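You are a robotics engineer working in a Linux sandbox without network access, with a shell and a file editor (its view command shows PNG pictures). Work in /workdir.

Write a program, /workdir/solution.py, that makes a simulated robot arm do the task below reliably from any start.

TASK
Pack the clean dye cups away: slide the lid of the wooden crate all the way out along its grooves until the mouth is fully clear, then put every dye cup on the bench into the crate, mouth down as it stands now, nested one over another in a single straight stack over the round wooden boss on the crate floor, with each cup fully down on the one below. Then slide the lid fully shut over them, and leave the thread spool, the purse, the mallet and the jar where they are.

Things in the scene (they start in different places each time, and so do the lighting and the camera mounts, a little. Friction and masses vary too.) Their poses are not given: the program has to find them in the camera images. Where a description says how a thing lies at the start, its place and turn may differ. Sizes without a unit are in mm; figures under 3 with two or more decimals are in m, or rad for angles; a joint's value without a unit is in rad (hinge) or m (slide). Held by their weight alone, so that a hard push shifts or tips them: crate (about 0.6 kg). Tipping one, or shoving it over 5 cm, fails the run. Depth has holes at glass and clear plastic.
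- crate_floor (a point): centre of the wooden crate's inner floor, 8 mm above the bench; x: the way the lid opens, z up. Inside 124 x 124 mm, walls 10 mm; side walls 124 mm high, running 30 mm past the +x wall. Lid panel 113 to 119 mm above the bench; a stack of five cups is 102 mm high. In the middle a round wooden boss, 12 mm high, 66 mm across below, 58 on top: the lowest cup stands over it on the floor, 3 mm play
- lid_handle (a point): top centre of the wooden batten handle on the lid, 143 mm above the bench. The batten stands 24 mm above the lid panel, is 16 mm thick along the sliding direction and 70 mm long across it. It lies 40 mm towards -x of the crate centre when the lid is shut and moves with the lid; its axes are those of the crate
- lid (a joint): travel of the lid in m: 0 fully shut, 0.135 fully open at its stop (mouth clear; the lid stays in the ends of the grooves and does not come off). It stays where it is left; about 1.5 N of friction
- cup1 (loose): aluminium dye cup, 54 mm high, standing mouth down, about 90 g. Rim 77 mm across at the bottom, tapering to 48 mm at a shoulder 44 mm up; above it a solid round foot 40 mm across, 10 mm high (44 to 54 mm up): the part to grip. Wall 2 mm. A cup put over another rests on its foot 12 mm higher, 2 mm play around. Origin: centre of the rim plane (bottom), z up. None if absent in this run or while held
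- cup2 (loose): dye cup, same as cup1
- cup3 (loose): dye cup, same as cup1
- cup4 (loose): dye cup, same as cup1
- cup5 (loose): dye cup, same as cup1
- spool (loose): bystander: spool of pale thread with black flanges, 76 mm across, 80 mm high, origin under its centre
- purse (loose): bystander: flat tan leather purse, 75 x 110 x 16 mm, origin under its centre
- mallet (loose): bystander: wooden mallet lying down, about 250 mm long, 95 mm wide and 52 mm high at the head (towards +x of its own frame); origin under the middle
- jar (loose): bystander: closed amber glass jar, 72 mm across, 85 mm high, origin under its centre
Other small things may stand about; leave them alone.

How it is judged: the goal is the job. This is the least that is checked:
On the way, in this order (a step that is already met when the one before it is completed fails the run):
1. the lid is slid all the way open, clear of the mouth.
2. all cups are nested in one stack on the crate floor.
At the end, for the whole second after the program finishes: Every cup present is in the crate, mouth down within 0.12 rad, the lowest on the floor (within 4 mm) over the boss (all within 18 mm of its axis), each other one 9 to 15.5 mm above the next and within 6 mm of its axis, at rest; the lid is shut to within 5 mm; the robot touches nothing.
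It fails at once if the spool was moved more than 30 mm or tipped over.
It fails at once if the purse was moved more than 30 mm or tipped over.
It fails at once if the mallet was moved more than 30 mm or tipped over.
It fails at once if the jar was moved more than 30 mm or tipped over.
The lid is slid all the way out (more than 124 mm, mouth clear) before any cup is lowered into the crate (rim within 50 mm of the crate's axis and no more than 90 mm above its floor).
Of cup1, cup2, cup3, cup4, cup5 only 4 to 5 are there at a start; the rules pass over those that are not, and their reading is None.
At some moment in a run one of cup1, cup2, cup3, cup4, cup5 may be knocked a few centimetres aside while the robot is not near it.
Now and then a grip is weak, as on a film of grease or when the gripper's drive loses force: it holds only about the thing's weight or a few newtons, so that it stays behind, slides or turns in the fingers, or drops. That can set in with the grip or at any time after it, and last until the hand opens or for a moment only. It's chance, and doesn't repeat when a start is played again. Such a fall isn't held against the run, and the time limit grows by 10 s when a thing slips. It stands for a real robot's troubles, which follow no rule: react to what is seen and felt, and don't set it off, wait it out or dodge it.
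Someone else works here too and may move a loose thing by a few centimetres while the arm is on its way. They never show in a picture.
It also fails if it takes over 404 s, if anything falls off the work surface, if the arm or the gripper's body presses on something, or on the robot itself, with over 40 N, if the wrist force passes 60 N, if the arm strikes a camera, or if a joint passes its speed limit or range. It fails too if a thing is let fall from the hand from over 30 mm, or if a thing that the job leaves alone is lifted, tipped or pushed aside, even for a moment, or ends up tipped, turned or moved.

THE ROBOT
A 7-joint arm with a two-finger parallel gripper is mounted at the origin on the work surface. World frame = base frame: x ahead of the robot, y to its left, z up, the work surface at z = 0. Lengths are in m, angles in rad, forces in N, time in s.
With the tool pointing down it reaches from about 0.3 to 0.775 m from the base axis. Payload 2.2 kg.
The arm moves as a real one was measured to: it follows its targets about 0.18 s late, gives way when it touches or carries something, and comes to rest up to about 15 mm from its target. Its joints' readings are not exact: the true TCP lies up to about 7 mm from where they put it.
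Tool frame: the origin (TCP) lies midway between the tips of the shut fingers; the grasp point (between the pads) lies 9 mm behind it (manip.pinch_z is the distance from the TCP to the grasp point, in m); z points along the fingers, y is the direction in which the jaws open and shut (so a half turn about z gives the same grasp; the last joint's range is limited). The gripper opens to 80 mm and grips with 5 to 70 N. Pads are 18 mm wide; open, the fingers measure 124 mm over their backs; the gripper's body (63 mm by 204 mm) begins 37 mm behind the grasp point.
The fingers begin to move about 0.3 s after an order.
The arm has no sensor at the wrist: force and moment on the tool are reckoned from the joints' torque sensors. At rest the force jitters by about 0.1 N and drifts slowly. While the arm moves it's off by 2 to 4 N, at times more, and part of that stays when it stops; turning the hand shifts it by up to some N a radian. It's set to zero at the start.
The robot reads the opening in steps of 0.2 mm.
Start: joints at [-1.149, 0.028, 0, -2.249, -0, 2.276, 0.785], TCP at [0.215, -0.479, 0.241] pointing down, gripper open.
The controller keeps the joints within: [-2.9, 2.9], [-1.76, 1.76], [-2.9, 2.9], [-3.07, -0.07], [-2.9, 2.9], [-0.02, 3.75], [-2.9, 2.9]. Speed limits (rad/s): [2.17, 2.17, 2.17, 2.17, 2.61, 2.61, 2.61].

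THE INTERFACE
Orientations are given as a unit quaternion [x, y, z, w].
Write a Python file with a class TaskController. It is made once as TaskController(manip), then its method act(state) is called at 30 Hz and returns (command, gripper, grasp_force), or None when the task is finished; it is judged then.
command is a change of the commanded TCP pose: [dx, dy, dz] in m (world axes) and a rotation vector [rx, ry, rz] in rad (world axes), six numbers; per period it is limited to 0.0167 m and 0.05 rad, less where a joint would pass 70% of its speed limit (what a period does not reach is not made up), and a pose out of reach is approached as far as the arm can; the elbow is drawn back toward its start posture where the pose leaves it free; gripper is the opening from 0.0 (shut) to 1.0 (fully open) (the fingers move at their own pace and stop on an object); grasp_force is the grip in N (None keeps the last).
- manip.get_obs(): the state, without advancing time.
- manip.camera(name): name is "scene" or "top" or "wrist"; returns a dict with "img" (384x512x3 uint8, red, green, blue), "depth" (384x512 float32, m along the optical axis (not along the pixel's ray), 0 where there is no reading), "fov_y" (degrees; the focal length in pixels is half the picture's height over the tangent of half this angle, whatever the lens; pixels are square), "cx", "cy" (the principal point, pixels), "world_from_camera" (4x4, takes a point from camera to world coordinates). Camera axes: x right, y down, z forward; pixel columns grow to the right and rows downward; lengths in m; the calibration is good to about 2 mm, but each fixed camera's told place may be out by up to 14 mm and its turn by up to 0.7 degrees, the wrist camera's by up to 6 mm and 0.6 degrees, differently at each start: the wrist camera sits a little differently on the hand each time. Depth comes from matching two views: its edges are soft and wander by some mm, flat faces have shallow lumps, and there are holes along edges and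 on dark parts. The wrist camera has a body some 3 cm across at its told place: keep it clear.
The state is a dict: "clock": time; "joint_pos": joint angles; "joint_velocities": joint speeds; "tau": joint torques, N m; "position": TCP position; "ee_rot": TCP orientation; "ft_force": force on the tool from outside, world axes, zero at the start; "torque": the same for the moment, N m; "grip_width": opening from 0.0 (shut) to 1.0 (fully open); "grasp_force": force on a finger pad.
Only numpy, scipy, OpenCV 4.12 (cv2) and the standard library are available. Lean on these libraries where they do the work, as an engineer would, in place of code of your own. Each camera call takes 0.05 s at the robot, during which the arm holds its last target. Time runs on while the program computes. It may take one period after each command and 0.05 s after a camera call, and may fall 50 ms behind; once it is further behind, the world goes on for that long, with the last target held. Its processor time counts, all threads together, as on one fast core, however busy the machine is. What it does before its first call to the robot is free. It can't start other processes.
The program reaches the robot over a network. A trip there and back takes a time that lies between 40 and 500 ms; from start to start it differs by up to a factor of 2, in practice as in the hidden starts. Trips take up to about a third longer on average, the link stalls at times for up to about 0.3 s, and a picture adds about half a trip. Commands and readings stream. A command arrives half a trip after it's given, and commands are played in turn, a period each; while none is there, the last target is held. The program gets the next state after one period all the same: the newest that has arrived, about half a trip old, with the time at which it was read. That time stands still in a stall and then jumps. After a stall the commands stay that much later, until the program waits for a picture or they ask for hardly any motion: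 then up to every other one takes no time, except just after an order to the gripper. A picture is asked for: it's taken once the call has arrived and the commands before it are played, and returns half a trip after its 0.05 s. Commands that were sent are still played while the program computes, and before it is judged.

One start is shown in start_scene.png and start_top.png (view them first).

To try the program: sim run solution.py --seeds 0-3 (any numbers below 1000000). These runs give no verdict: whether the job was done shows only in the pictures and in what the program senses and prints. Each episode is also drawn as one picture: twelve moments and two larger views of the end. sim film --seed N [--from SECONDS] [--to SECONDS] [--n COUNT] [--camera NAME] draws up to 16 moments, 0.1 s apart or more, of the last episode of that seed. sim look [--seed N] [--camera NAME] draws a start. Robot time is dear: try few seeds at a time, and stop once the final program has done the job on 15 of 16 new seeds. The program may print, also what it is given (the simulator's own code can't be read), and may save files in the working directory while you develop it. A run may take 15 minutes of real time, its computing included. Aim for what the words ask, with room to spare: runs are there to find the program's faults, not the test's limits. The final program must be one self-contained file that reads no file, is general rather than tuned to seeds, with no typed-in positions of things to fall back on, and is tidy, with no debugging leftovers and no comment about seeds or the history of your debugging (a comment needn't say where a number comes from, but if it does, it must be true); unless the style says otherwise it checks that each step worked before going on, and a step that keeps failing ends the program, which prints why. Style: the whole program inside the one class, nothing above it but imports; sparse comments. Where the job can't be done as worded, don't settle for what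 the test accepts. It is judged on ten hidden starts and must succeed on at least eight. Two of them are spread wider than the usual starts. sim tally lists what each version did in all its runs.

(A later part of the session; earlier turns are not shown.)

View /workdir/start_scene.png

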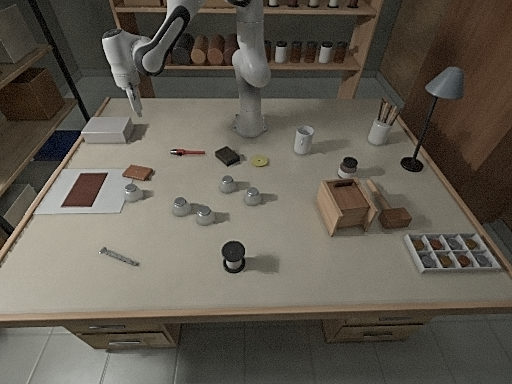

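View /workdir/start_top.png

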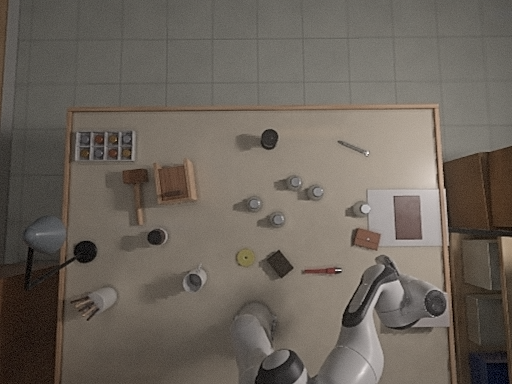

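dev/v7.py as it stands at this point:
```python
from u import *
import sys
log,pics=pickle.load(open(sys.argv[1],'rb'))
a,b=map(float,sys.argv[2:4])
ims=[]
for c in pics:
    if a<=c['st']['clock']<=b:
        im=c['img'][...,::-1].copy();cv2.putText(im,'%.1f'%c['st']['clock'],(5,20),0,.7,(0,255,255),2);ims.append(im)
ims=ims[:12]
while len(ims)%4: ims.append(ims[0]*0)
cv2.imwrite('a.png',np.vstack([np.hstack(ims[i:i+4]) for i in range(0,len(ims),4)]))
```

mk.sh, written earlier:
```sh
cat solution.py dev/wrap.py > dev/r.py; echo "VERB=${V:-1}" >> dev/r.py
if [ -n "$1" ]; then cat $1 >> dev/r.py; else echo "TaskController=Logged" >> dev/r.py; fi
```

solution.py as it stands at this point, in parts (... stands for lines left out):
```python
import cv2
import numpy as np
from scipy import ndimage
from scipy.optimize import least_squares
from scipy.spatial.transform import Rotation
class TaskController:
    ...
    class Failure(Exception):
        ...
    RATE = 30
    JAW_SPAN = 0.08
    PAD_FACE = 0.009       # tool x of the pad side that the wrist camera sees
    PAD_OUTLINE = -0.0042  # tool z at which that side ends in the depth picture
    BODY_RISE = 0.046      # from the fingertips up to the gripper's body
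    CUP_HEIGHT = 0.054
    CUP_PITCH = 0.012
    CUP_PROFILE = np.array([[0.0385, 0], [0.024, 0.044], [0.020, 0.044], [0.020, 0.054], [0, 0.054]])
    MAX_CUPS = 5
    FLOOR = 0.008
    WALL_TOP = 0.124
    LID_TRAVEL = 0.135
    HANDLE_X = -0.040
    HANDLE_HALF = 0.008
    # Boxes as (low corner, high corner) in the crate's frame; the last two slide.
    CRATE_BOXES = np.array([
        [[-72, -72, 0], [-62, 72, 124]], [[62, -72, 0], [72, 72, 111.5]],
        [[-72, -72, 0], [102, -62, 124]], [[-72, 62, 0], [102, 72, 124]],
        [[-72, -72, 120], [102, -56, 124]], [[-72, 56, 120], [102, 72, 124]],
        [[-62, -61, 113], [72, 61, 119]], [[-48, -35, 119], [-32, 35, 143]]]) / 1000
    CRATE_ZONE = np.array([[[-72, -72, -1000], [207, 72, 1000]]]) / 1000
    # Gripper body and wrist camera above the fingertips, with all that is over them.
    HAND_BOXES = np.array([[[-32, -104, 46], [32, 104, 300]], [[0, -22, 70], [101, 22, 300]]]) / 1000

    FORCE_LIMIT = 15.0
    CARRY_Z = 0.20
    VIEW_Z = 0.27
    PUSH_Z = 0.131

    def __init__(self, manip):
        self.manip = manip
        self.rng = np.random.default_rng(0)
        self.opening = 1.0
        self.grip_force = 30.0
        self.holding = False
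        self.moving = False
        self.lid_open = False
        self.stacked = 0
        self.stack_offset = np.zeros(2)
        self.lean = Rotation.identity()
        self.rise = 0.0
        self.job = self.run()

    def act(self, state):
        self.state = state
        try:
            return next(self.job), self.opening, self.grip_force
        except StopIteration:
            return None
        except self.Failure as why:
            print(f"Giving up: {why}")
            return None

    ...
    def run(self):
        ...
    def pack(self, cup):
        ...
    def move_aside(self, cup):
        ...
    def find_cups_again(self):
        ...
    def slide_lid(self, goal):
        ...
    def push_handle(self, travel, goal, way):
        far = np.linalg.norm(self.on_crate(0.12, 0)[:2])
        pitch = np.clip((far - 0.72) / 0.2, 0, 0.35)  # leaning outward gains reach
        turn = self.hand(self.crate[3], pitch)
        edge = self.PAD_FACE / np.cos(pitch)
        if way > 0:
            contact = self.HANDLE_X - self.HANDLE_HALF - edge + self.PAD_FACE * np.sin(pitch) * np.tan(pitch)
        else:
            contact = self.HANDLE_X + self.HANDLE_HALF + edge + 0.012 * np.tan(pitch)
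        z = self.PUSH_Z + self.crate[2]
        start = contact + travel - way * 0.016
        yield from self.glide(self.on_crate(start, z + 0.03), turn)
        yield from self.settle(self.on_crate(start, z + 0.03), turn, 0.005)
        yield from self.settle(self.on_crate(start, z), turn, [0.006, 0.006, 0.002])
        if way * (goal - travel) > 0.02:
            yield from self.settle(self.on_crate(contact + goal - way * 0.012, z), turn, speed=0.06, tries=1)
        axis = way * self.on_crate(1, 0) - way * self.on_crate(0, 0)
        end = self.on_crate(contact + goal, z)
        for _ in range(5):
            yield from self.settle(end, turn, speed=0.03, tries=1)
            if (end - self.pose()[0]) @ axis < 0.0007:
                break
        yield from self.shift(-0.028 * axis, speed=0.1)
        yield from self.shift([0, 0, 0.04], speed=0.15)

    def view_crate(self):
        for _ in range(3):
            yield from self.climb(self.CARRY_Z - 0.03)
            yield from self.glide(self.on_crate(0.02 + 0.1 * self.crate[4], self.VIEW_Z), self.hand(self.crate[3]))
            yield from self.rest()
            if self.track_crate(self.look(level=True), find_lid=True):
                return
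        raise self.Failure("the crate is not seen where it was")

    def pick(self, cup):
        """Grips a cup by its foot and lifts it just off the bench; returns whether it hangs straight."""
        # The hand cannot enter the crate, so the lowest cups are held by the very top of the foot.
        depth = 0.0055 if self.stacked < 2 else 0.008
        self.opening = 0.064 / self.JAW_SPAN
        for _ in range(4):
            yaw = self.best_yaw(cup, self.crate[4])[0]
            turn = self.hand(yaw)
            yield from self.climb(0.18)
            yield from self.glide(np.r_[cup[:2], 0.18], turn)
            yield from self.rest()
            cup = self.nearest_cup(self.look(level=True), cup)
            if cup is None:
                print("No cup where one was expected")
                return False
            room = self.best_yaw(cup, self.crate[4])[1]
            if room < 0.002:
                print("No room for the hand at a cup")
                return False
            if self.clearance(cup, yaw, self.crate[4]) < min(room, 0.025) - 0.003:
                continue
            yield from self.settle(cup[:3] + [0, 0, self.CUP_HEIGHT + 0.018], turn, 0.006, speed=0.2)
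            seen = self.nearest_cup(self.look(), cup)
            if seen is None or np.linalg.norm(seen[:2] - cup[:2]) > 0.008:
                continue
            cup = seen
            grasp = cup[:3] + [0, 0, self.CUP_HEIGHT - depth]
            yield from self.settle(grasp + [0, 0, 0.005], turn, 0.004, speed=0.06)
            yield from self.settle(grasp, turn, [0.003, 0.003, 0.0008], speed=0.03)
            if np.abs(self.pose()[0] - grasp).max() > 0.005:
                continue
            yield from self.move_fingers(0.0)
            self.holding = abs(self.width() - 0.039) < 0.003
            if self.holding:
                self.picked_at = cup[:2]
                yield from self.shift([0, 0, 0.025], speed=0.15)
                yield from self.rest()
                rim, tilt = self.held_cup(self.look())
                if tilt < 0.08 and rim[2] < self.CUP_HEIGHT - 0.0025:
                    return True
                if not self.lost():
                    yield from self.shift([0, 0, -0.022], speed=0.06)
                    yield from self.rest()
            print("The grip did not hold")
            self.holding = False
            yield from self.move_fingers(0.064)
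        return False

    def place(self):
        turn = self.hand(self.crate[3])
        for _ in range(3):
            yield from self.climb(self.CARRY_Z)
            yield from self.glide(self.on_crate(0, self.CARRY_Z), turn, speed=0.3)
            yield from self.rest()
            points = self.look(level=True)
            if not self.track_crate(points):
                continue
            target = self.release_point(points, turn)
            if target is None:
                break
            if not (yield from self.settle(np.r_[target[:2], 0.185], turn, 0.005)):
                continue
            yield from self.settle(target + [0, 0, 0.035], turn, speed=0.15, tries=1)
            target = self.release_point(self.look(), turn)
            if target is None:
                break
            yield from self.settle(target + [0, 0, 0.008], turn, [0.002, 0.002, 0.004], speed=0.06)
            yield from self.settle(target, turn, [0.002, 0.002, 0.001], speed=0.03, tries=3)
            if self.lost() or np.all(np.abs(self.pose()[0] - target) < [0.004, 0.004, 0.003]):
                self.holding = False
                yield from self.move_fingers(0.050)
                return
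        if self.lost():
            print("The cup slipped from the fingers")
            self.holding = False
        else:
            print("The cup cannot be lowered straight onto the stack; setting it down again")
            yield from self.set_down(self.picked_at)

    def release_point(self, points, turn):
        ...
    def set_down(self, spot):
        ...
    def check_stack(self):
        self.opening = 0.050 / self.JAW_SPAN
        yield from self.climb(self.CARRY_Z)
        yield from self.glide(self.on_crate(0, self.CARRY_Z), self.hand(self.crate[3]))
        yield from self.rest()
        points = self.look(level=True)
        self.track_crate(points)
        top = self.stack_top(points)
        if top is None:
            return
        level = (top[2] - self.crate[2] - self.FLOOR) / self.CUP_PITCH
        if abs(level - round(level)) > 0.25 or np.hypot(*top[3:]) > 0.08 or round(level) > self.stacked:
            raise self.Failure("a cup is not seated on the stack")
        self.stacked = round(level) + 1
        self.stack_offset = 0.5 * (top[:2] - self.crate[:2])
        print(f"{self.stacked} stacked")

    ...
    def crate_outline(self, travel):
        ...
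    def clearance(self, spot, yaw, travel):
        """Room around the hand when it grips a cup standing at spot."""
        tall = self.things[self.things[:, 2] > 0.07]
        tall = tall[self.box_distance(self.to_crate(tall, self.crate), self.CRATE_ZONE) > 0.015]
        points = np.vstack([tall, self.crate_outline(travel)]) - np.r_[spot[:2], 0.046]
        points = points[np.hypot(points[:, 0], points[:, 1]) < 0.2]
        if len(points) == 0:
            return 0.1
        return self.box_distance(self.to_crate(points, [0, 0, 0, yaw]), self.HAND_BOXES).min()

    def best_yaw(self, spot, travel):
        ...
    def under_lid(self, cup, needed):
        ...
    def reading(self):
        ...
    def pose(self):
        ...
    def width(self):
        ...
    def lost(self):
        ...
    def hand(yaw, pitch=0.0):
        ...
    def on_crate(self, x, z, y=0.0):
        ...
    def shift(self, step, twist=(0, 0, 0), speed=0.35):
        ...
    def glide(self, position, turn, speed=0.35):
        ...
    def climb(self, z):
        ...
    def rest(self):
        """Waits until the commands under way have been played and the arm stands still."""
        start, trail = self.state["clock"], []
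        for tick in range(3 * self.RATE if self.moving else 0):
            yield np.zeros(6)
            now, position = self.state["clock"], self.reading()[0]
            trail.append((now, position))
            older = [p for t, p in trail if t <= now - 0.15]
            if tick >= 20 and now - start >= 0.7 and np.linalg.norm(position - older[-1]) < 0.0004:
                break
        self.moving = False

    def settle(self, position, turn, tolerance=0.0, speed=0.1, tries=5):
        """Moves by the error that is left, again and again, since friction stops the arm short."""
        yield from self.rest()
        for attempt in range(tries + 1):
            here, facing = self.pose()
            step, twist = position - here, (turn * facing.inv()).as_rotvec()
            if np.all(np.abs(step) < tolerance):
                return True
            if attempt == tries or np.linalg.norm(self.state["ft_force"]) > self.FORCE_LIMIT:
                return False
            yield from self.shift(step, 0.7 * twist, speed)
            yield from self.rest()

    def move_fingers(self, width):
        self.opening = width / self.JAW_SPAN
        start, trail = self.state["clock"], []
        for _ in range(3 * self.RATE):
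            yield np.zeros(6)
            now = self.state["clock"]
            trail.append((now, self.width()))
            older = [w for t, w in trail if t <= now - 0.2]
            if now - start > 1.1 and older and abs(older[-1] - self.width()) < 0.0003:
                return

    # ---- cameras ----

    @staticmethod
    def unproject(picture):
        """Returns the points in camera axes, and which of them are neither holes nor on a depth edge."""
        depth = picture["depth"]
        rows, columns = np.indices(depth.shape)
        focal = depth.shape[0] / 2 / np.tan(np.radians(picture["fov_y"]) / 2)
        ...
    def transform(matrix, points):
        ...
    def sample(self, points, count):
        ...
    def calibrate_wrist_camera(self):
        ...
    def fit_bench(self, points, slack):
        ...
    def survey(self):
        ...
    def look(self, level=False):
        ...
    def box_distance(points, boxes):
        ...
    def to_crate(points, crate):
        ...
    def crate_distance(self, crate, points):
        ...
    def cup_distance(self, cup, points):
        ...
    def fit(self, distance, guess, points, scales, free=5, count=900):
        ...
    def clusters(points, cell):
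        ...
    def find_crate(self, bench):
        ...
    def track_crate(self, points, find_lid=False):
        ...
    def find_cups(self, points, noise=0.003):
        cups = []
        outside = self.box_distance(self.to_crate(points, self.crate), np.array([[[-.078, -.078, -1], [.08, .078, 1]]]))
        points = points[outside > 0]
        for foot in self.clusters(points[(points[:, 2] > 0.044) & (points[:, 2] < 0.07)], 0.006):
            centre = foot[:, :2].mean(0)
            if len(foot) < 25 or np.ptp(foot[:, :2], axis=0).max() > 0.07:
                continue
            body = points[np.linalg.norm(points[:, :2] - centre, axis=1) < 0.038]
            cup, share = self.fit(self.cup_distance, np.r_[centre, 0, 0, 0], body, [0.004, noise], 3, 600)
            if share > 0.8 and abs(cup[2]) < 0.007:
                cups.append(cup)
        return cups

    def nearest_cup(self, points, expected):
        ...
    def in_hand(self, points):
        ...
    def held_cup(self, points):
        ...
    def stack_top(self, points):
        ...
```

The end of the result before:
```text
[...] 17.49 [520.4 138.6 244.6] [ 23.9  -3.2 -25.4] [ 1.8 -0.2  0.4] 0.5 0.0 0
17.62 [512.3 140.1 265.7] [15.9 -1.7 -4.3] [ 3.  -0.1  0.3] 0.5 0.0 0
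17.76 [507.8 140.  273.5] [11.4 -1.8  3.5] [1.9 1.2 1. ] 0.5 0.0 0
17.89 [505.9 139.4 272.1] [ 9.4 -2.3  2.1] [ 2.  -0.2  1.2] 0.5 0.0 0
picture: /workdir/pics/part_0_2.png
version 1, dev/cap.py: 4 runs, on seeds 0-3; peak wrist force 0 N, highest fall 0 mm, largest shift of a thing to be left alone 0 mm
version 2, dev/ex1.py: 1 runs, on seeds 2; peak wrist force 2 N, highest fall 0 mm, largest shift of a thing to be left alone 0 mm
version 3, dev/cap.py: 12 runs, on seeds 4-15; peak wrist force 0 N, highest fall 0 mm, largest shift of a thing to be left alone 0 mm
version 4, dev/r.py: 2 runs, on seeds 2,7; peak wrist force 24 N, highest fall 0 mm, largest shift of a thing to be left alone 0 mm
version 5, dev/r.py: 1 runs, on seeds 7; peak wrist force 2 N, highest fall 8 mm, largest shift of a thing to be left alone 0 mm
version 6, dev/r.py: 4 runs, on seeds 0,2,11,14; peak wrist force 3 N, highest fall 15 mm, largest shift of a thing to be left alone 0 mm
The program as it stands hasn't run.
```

```bash
cd /workdir; python3 - <<'E'
s=open('solution.py').read()
def rep(a,b):
    global s
    assert a in s,a
    s=s.replace(a,b)
def between(a,b,new):
    global s
    i=s.index(a);j=s.index(b,i);s=s[:i]+new+s[j:]
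between("        z = self.PUSH_Z + self.crate[2]","    def view_crate",'''        start = contact + travel - way * 0.016
        # The fingers sink along the stroke, so that their friction holds the crate down.
        high = self.PUSH_Z + 0.04 * abs(goal - travel)
        yield from self.glide(self.on_crate(start, 0.165), turn)
        yield from self.settle(self.on_crate(start, 0.165), turn, 0.005)
        if not (yield from self.settle(self.on_crate(start, high), turn, [0.006, 0.006, 0.002])):
            return
        for short in (0.014, 0.004):
            if way * (goal - travel) > short:
                yield from self.settle(self.on_crate(contact + goal - way * short, self.PUSH_Z), turn,
                                       speed=0.035, tries=1)
        axis = way * (self.on_crate(1, 0) - self.on_crate(0, 0))
        end = self.on_crate(contact + goal, self.PUSH_Z)
        for _ in range(5):
            if (end - self.pose()[0]) @ axis > 0.0005:
                yield from self.settle(end, turn, speed=0.03, tries=1)
        yield from self.shift(-0.028 * axis + [0, 0, 0.004], speed=0.1)
        yield from self.shift([0, 0, 0.04], speed=0.15)

''')
rep("PUSH_Z = 0.131","PUSH_Z = 0.130")
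rep("if tick >= 20 and now - start >= 0.7 and","if tick >= 24 and now - start >= 0.85 and")
between("    def move_fingers","    # ---- cameras",'''    def move_fingers(self, width):
        """Waits until the fingers have reached the width or have moved and stopped."""
        self.opening = width / self.JAW_SPAN
        first, trail = self.width(), []
        for _ in range(3 * self.RATE):
            yield np.zeros(6)
            now, current = self.state["clock"], self.width()
            trail.append((now, current))
            older = [w for t, w in trail if t <= now - 0.15]
            moved = abs(current - first) > 0.004 or abs(current - width) < 0.001
            if moved and older and abs(older[-1] - current) < 0.0003:
                return

''')
rep("""                if tilt < 0.08 and rim[2] < self.CUP_HEIGHT - 0.0025:""","""                firm = self.state["grasp_force"] > 0.6 * self.GRIP_FORCE
                if firm and tilt < 0.08 and rim[2] < self.CUP_HEIGHT - 0.0025:""")
rep("""                    yield from self.shift([0, 0, -0.022], speed=0.06)
                    yield from self.rest()
""","""                    yield from self.settle(grasp + [0, 0, 0.002], turn, [0.008, 0.008, 0.003], speed=0.06, tries=2)
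""")
rep("        self.grip_force = 30.0\n","");rep("self.grip_force","self.GRIP_FORCE")
rep("    FORCE_LIMIT","    GRIP_FORCE = 30.0\n    FORCE_LIMIT")
between("    # Gripper body and","    GRIP_FORCE",'''    # Fingers, gripper body and wrist camera, from the fingertips upward.
    HAND_BOXES = np.array([[[-13, -54, 0], [13, 54, 300]], [[-32, -104, 46], [32, 104, 300]],
                           [[0, -22, 70], [101, 22, 300]]]) / 1000

''')
rep("""            cup = self.nearest_cup(self.look(level=True), cup)
""","""            points = self.look(level=True)
            self.things = np.vstack([self.things, self.sample(points[points[:, 2] > 0.072], 300)])
            cup = self.nearest_cup(points, cup)
""")
rep("self.things[self.things[:, 2] > 0.07]","self.things[self.things[:, 2] > 0.072]")
rep("""            if share > 0.8 and abs(cup[2]) < 0.007:""","""            if share > 0.8 and -0.007 < cup[2] < self.CUP_PITCH + 0.004:""")
open('solution.py','w').write(s)
E
cat > dev/inj.py <<'E'
class TaskController(Logged):
    plan=[.55,.3,None,.15,None,.085,None]
    trig=None
    def place(s):
        s.trig=s.plan.pop(0) if s.plan else None
        if s.trig is not None and s.trig>.2: s.trig=max(.16,s.trig*np.linalg.norm(s.picked_at-s.crate[:2])*1.3)
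        yield from Logged.place(s)
        s.trig=None
    def act(s,st):
        r=Logged.act(s,st)
        if r is not None and s.trig is not None and s.command[0][2]>.18 and np.linalg.norm(s.command[0][:2]-s.crate[:2])<s.trig+.03:
            s.say('INJECT at',round(s.trig,3)); s.trig=None; s.t_open=12
        if r is not None and getattr(s,'t_open',0)>0:
            s.t_open-=1; return r[0],.7,r[2]
        return r
E
V=0 sh mk.sh; cp dev/r.py dev/r1.py; V=0 sh mk.sh dev/inj.py; sim run dev/r1.py --seeds 4,11; sim run dev/r.py --seeds 1,5
```

```text
seed 4: ran (218.64 s, 2.9 s of it while the program computed)
  peaks (forces smoothed over 0.04 s; joint_speed as a share of its limit): {'wrist_N': 3.18, 'joint_speed': 0.31}
  printed:
    Found the crate and 5 cups
    Moving a cup out from under the lid's path
      [34.4] crate [ 445.4  172.5    0.1 -255.7   12. ] True 0.996
    Lid at 12.0 mm
      [50.4] crate [ 445.4  172.2    0.2 -255.4  135.3] True 0.996
    Lid at 135.3 mm
      [74.4] release z 78.6 fall 21.3 xy [-1.7 -1.3] F [ 3.2 -0.1  0.2]
      [78.1] top [ -0.3  -1.7   8.4 -11.2   4.8]
    1 stacked
      [104.5] release z 79.3 fall 9.9 xy [-0.9 -1.1] F [ 5.   1.8 -0.6]
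      [108.2] top [-0.1 -2.8 20.6 -4.3 -1.4]
    2 stacked
      [134.1] release z 79.8 fall 0.7 xy [-0.6 -2.1] F [ 5.4 -1.2 -1.9]
      [137.9] top [-0.6 -3.4 32.4  0.4  3.5]
    3 stacked
      [162.9] release z 92.2 fall 1.1 xy [-0.4 -2.1] F [5.2 0.3 0.1]
      [166.6] top [-0.1 -3.4 44.5 -3.  -2.7]
    4 stacked
      [193.9] release z 104.0 fall 1.1 xy [-0.6 -2. ] F [ 6.  -0.  -0.8]
      [197.6] top [-0.2 -3.  56.4 -3.6  0.8]
    5 stacked
      [200.0] crate [ 445.5  172.4    0.1 -256.6  135. ] True 0.997
    Lid at 135.0 mm
      [216.8] crate [ 445.6  172.4    0.1 -254.8   -0.2] True 0.997
    Lid at -0.2 mm
    Done: 5 cups packed
    data/run_7471656700.pkl
seed 11: ran (188.95 s, 2.39 s of it while the program computed)
  peaks (forces smoothed over 0.04 s; joint_speed as a share of its limit): {'wrist_N': 2.79, 'joint_speed': 0.52}; upsets: ['cup4 knocked at 20.1 s']
  printed:
    Found the crate and 5 cups
      [6.0] crate [ 476.9  147.4    0.  -285.5    2.8] True 0.998
    Lid at 2.8 mm
      [22.2] crate [ 477.3  147.6   -0.  -286.9  134.2] True 0.994
    Lid at 134.2 mm
      [45.5] release z 79.1 fall 21.4 xy [-0.2 -1. ] F [ 1.  -1.8 -2.4]
      [49.2] top [ 0.1 -1.3  8.5  0.4 -0.5]
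    1 stacked
      [74.2] release z 78.9 fall 9.3 xy [ 0.3 -1.1] F [ 2.7 -0.4  0.4]
      [77.9] top [ 0.2 -2.5 20.5 -6.3  0.4]
    2 stacked
      [105.7] release z 79.6 fall 0.7 xy [-0.3 -2.4] F [1.6 0.3 0.7]
      [109.4] top [-0.4 -3.5 32.6 -1.3  2.9]
    3 stacked
      [134.8] release z 93.0 fall 1.7 xy [-0.9 -2.4] F [1.5 0.4 0.2]
      [138.4] top [-1.  -3.5 44.5  1.3 -1.9]
    4 stacked
      [164.7] release z 104.4 fall 1.6 xy [-0.4 -1.9] F [2.8 0.8 1. ]
      [168.3] top [-0.6 -3.1 56.4 -0.   4.6]
    5 stacked
      [170.5] crate [ 477.5  147.7   -0.1 -287.6  133.8] True 0.997
    Lid at 133.8 mm
      [187.2] crate [ 478.1  147.5    0.  -288.3   -0.8] True 0.998
    Lid at -0.8 mm
    Done: 5 cups packed
    data/run_7471656709.pkl
seed 4 drawn, picture: /workdir/pics/film_26_4.png
seed 11 drawn, picture: /workdir/pics/film_26_11.png
2 run
seed 1: ran (136.17 s, 2.06 s of it while the program computed)
  peaks (forces smoothed over 0.04 s; joint_speed as a share of its limit): {'wrist_N': 2.83, 'joint_speed': 0.36}; upsets: ['cup4 knocked at 34.6 s']
  printed:
    Found the crate and 4 cups
      [6.7] crate [448.4 308.   -0.1 178.8   6.4] True 0.996
    Lid at 6.4 mm
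      [24.9] crate [448.1 307.9  -0.1 174.6 135.7] True 0.997
    Lid at 135.7 mm
      [38.8] INJECT at 0.225
      [41.6] held [ 0.1  0.1 48. ] inf w 0.5 0.0
    The cup slipped from the fingers
      [43.3] top None
      [63.2] INJECT at 0.16
      [67.3] held [-0.5  0.1 48. ] inf w 0.5 0.0
    The cup slipped from the fingers
      [69.0] top None
    Moving a cup out from under the lid's path
      [79.4] crate [448.2 308.2  -0.  173.2 133.8] True 0.998
    Lid at 133.8 mm
      [96.3] crate [443.4 303.7  -0.1 195.3   5.2] True 0.997
    Lid at 5.2 mm
      [108.8] crate [439.9 302.9  -0.1 206.4   4.3] True 0.998
    Lid at 4.3 mm
      [121.1] crate [437.4 302.   -0.1 216.1   3.3] True 1.0
    Lid at 3.3 mm
      [134.4] crate [435.2 301.   -0.1 223.2   3.3] True 0.999
    Lid at 3.3 mm
    Giving up: the lid does not slide to its stop
    data/run_7824162352.pkl
seed 5: ran (151.67 s, 2.19 s of it while the program computed)
  peaks (forces smoothed over 0.04 s; joint_speed as a share of its limit): {'wrist_N': 2.69, 'joint_speed': 0.39}; upsets: ['cup5 knocked at 48.5 s']
  printed:
    Found the crate and 5 cups
      [6.9] crate [ 611.3  187.6   -0.3 -163.     1. ] True 0.997
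    Lid at 1.0 mm
      [24.9] crate [ 611.4  187.9   -0.3 -166.   134.9] True 0.999
    Lid at 134.9 mm
      [37.2] INJECT at 0.181
      [40.2] held [ 1.  -0.2 48. ] inf w 0.5 0.0
    The cup slipped from the fingers
      [41.8] top None
      [60.2] INJECT at 0.16
      [64.3] held [-0.2 -0.7 48. ] inf w 0.5 0.0
    The cup slipped from the fingers
      [65.9] top None
      [96.2] release z 78.8 fall 21.6 xy [-0.2  0. ] F [-0.5 -3.2 -0.4]
      [99.7] top [-3.9 -0.   8.7  5.4 -2.8]
    1 stacked
      [113.0] INJECT at 0.15
      [115.4] held [ 0.1  0.2 48. ] inf w 0.5 0.0
    The cup slipped from the fingers
      [117.0] top [-3.8 -0.3  8.7 -0.5 -2.8]
    1 stacked
    No cup where one was expected
    No cup where one was expected
    No cup where one was expected
    No cup where one was expected
    Giving up: cups keep failing to reach the stack
    data/run_7824060814.pkl
seed 1 drawn, picture: /workdir/pics/film_28_1.png
seed 5 drawn, picture: /workdir/pics/film_28_5.png
2 run
```

View /workdir/pics/film_28_1.png

View /workdir/pics/film_28_5.png

```bash
cd /workdir/dev; python3 v7.py ../data/run_7824162352.pkl 45 135; cp a.png b.png; python3 v7.py ../data/run_7824060814.pkl 66 152; cp a.png c.png;  python3 v7.py ../data/run_7824060814.pkl 114 152
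```

View /workdir/dev/b.png

View /workdir/dev/a.png

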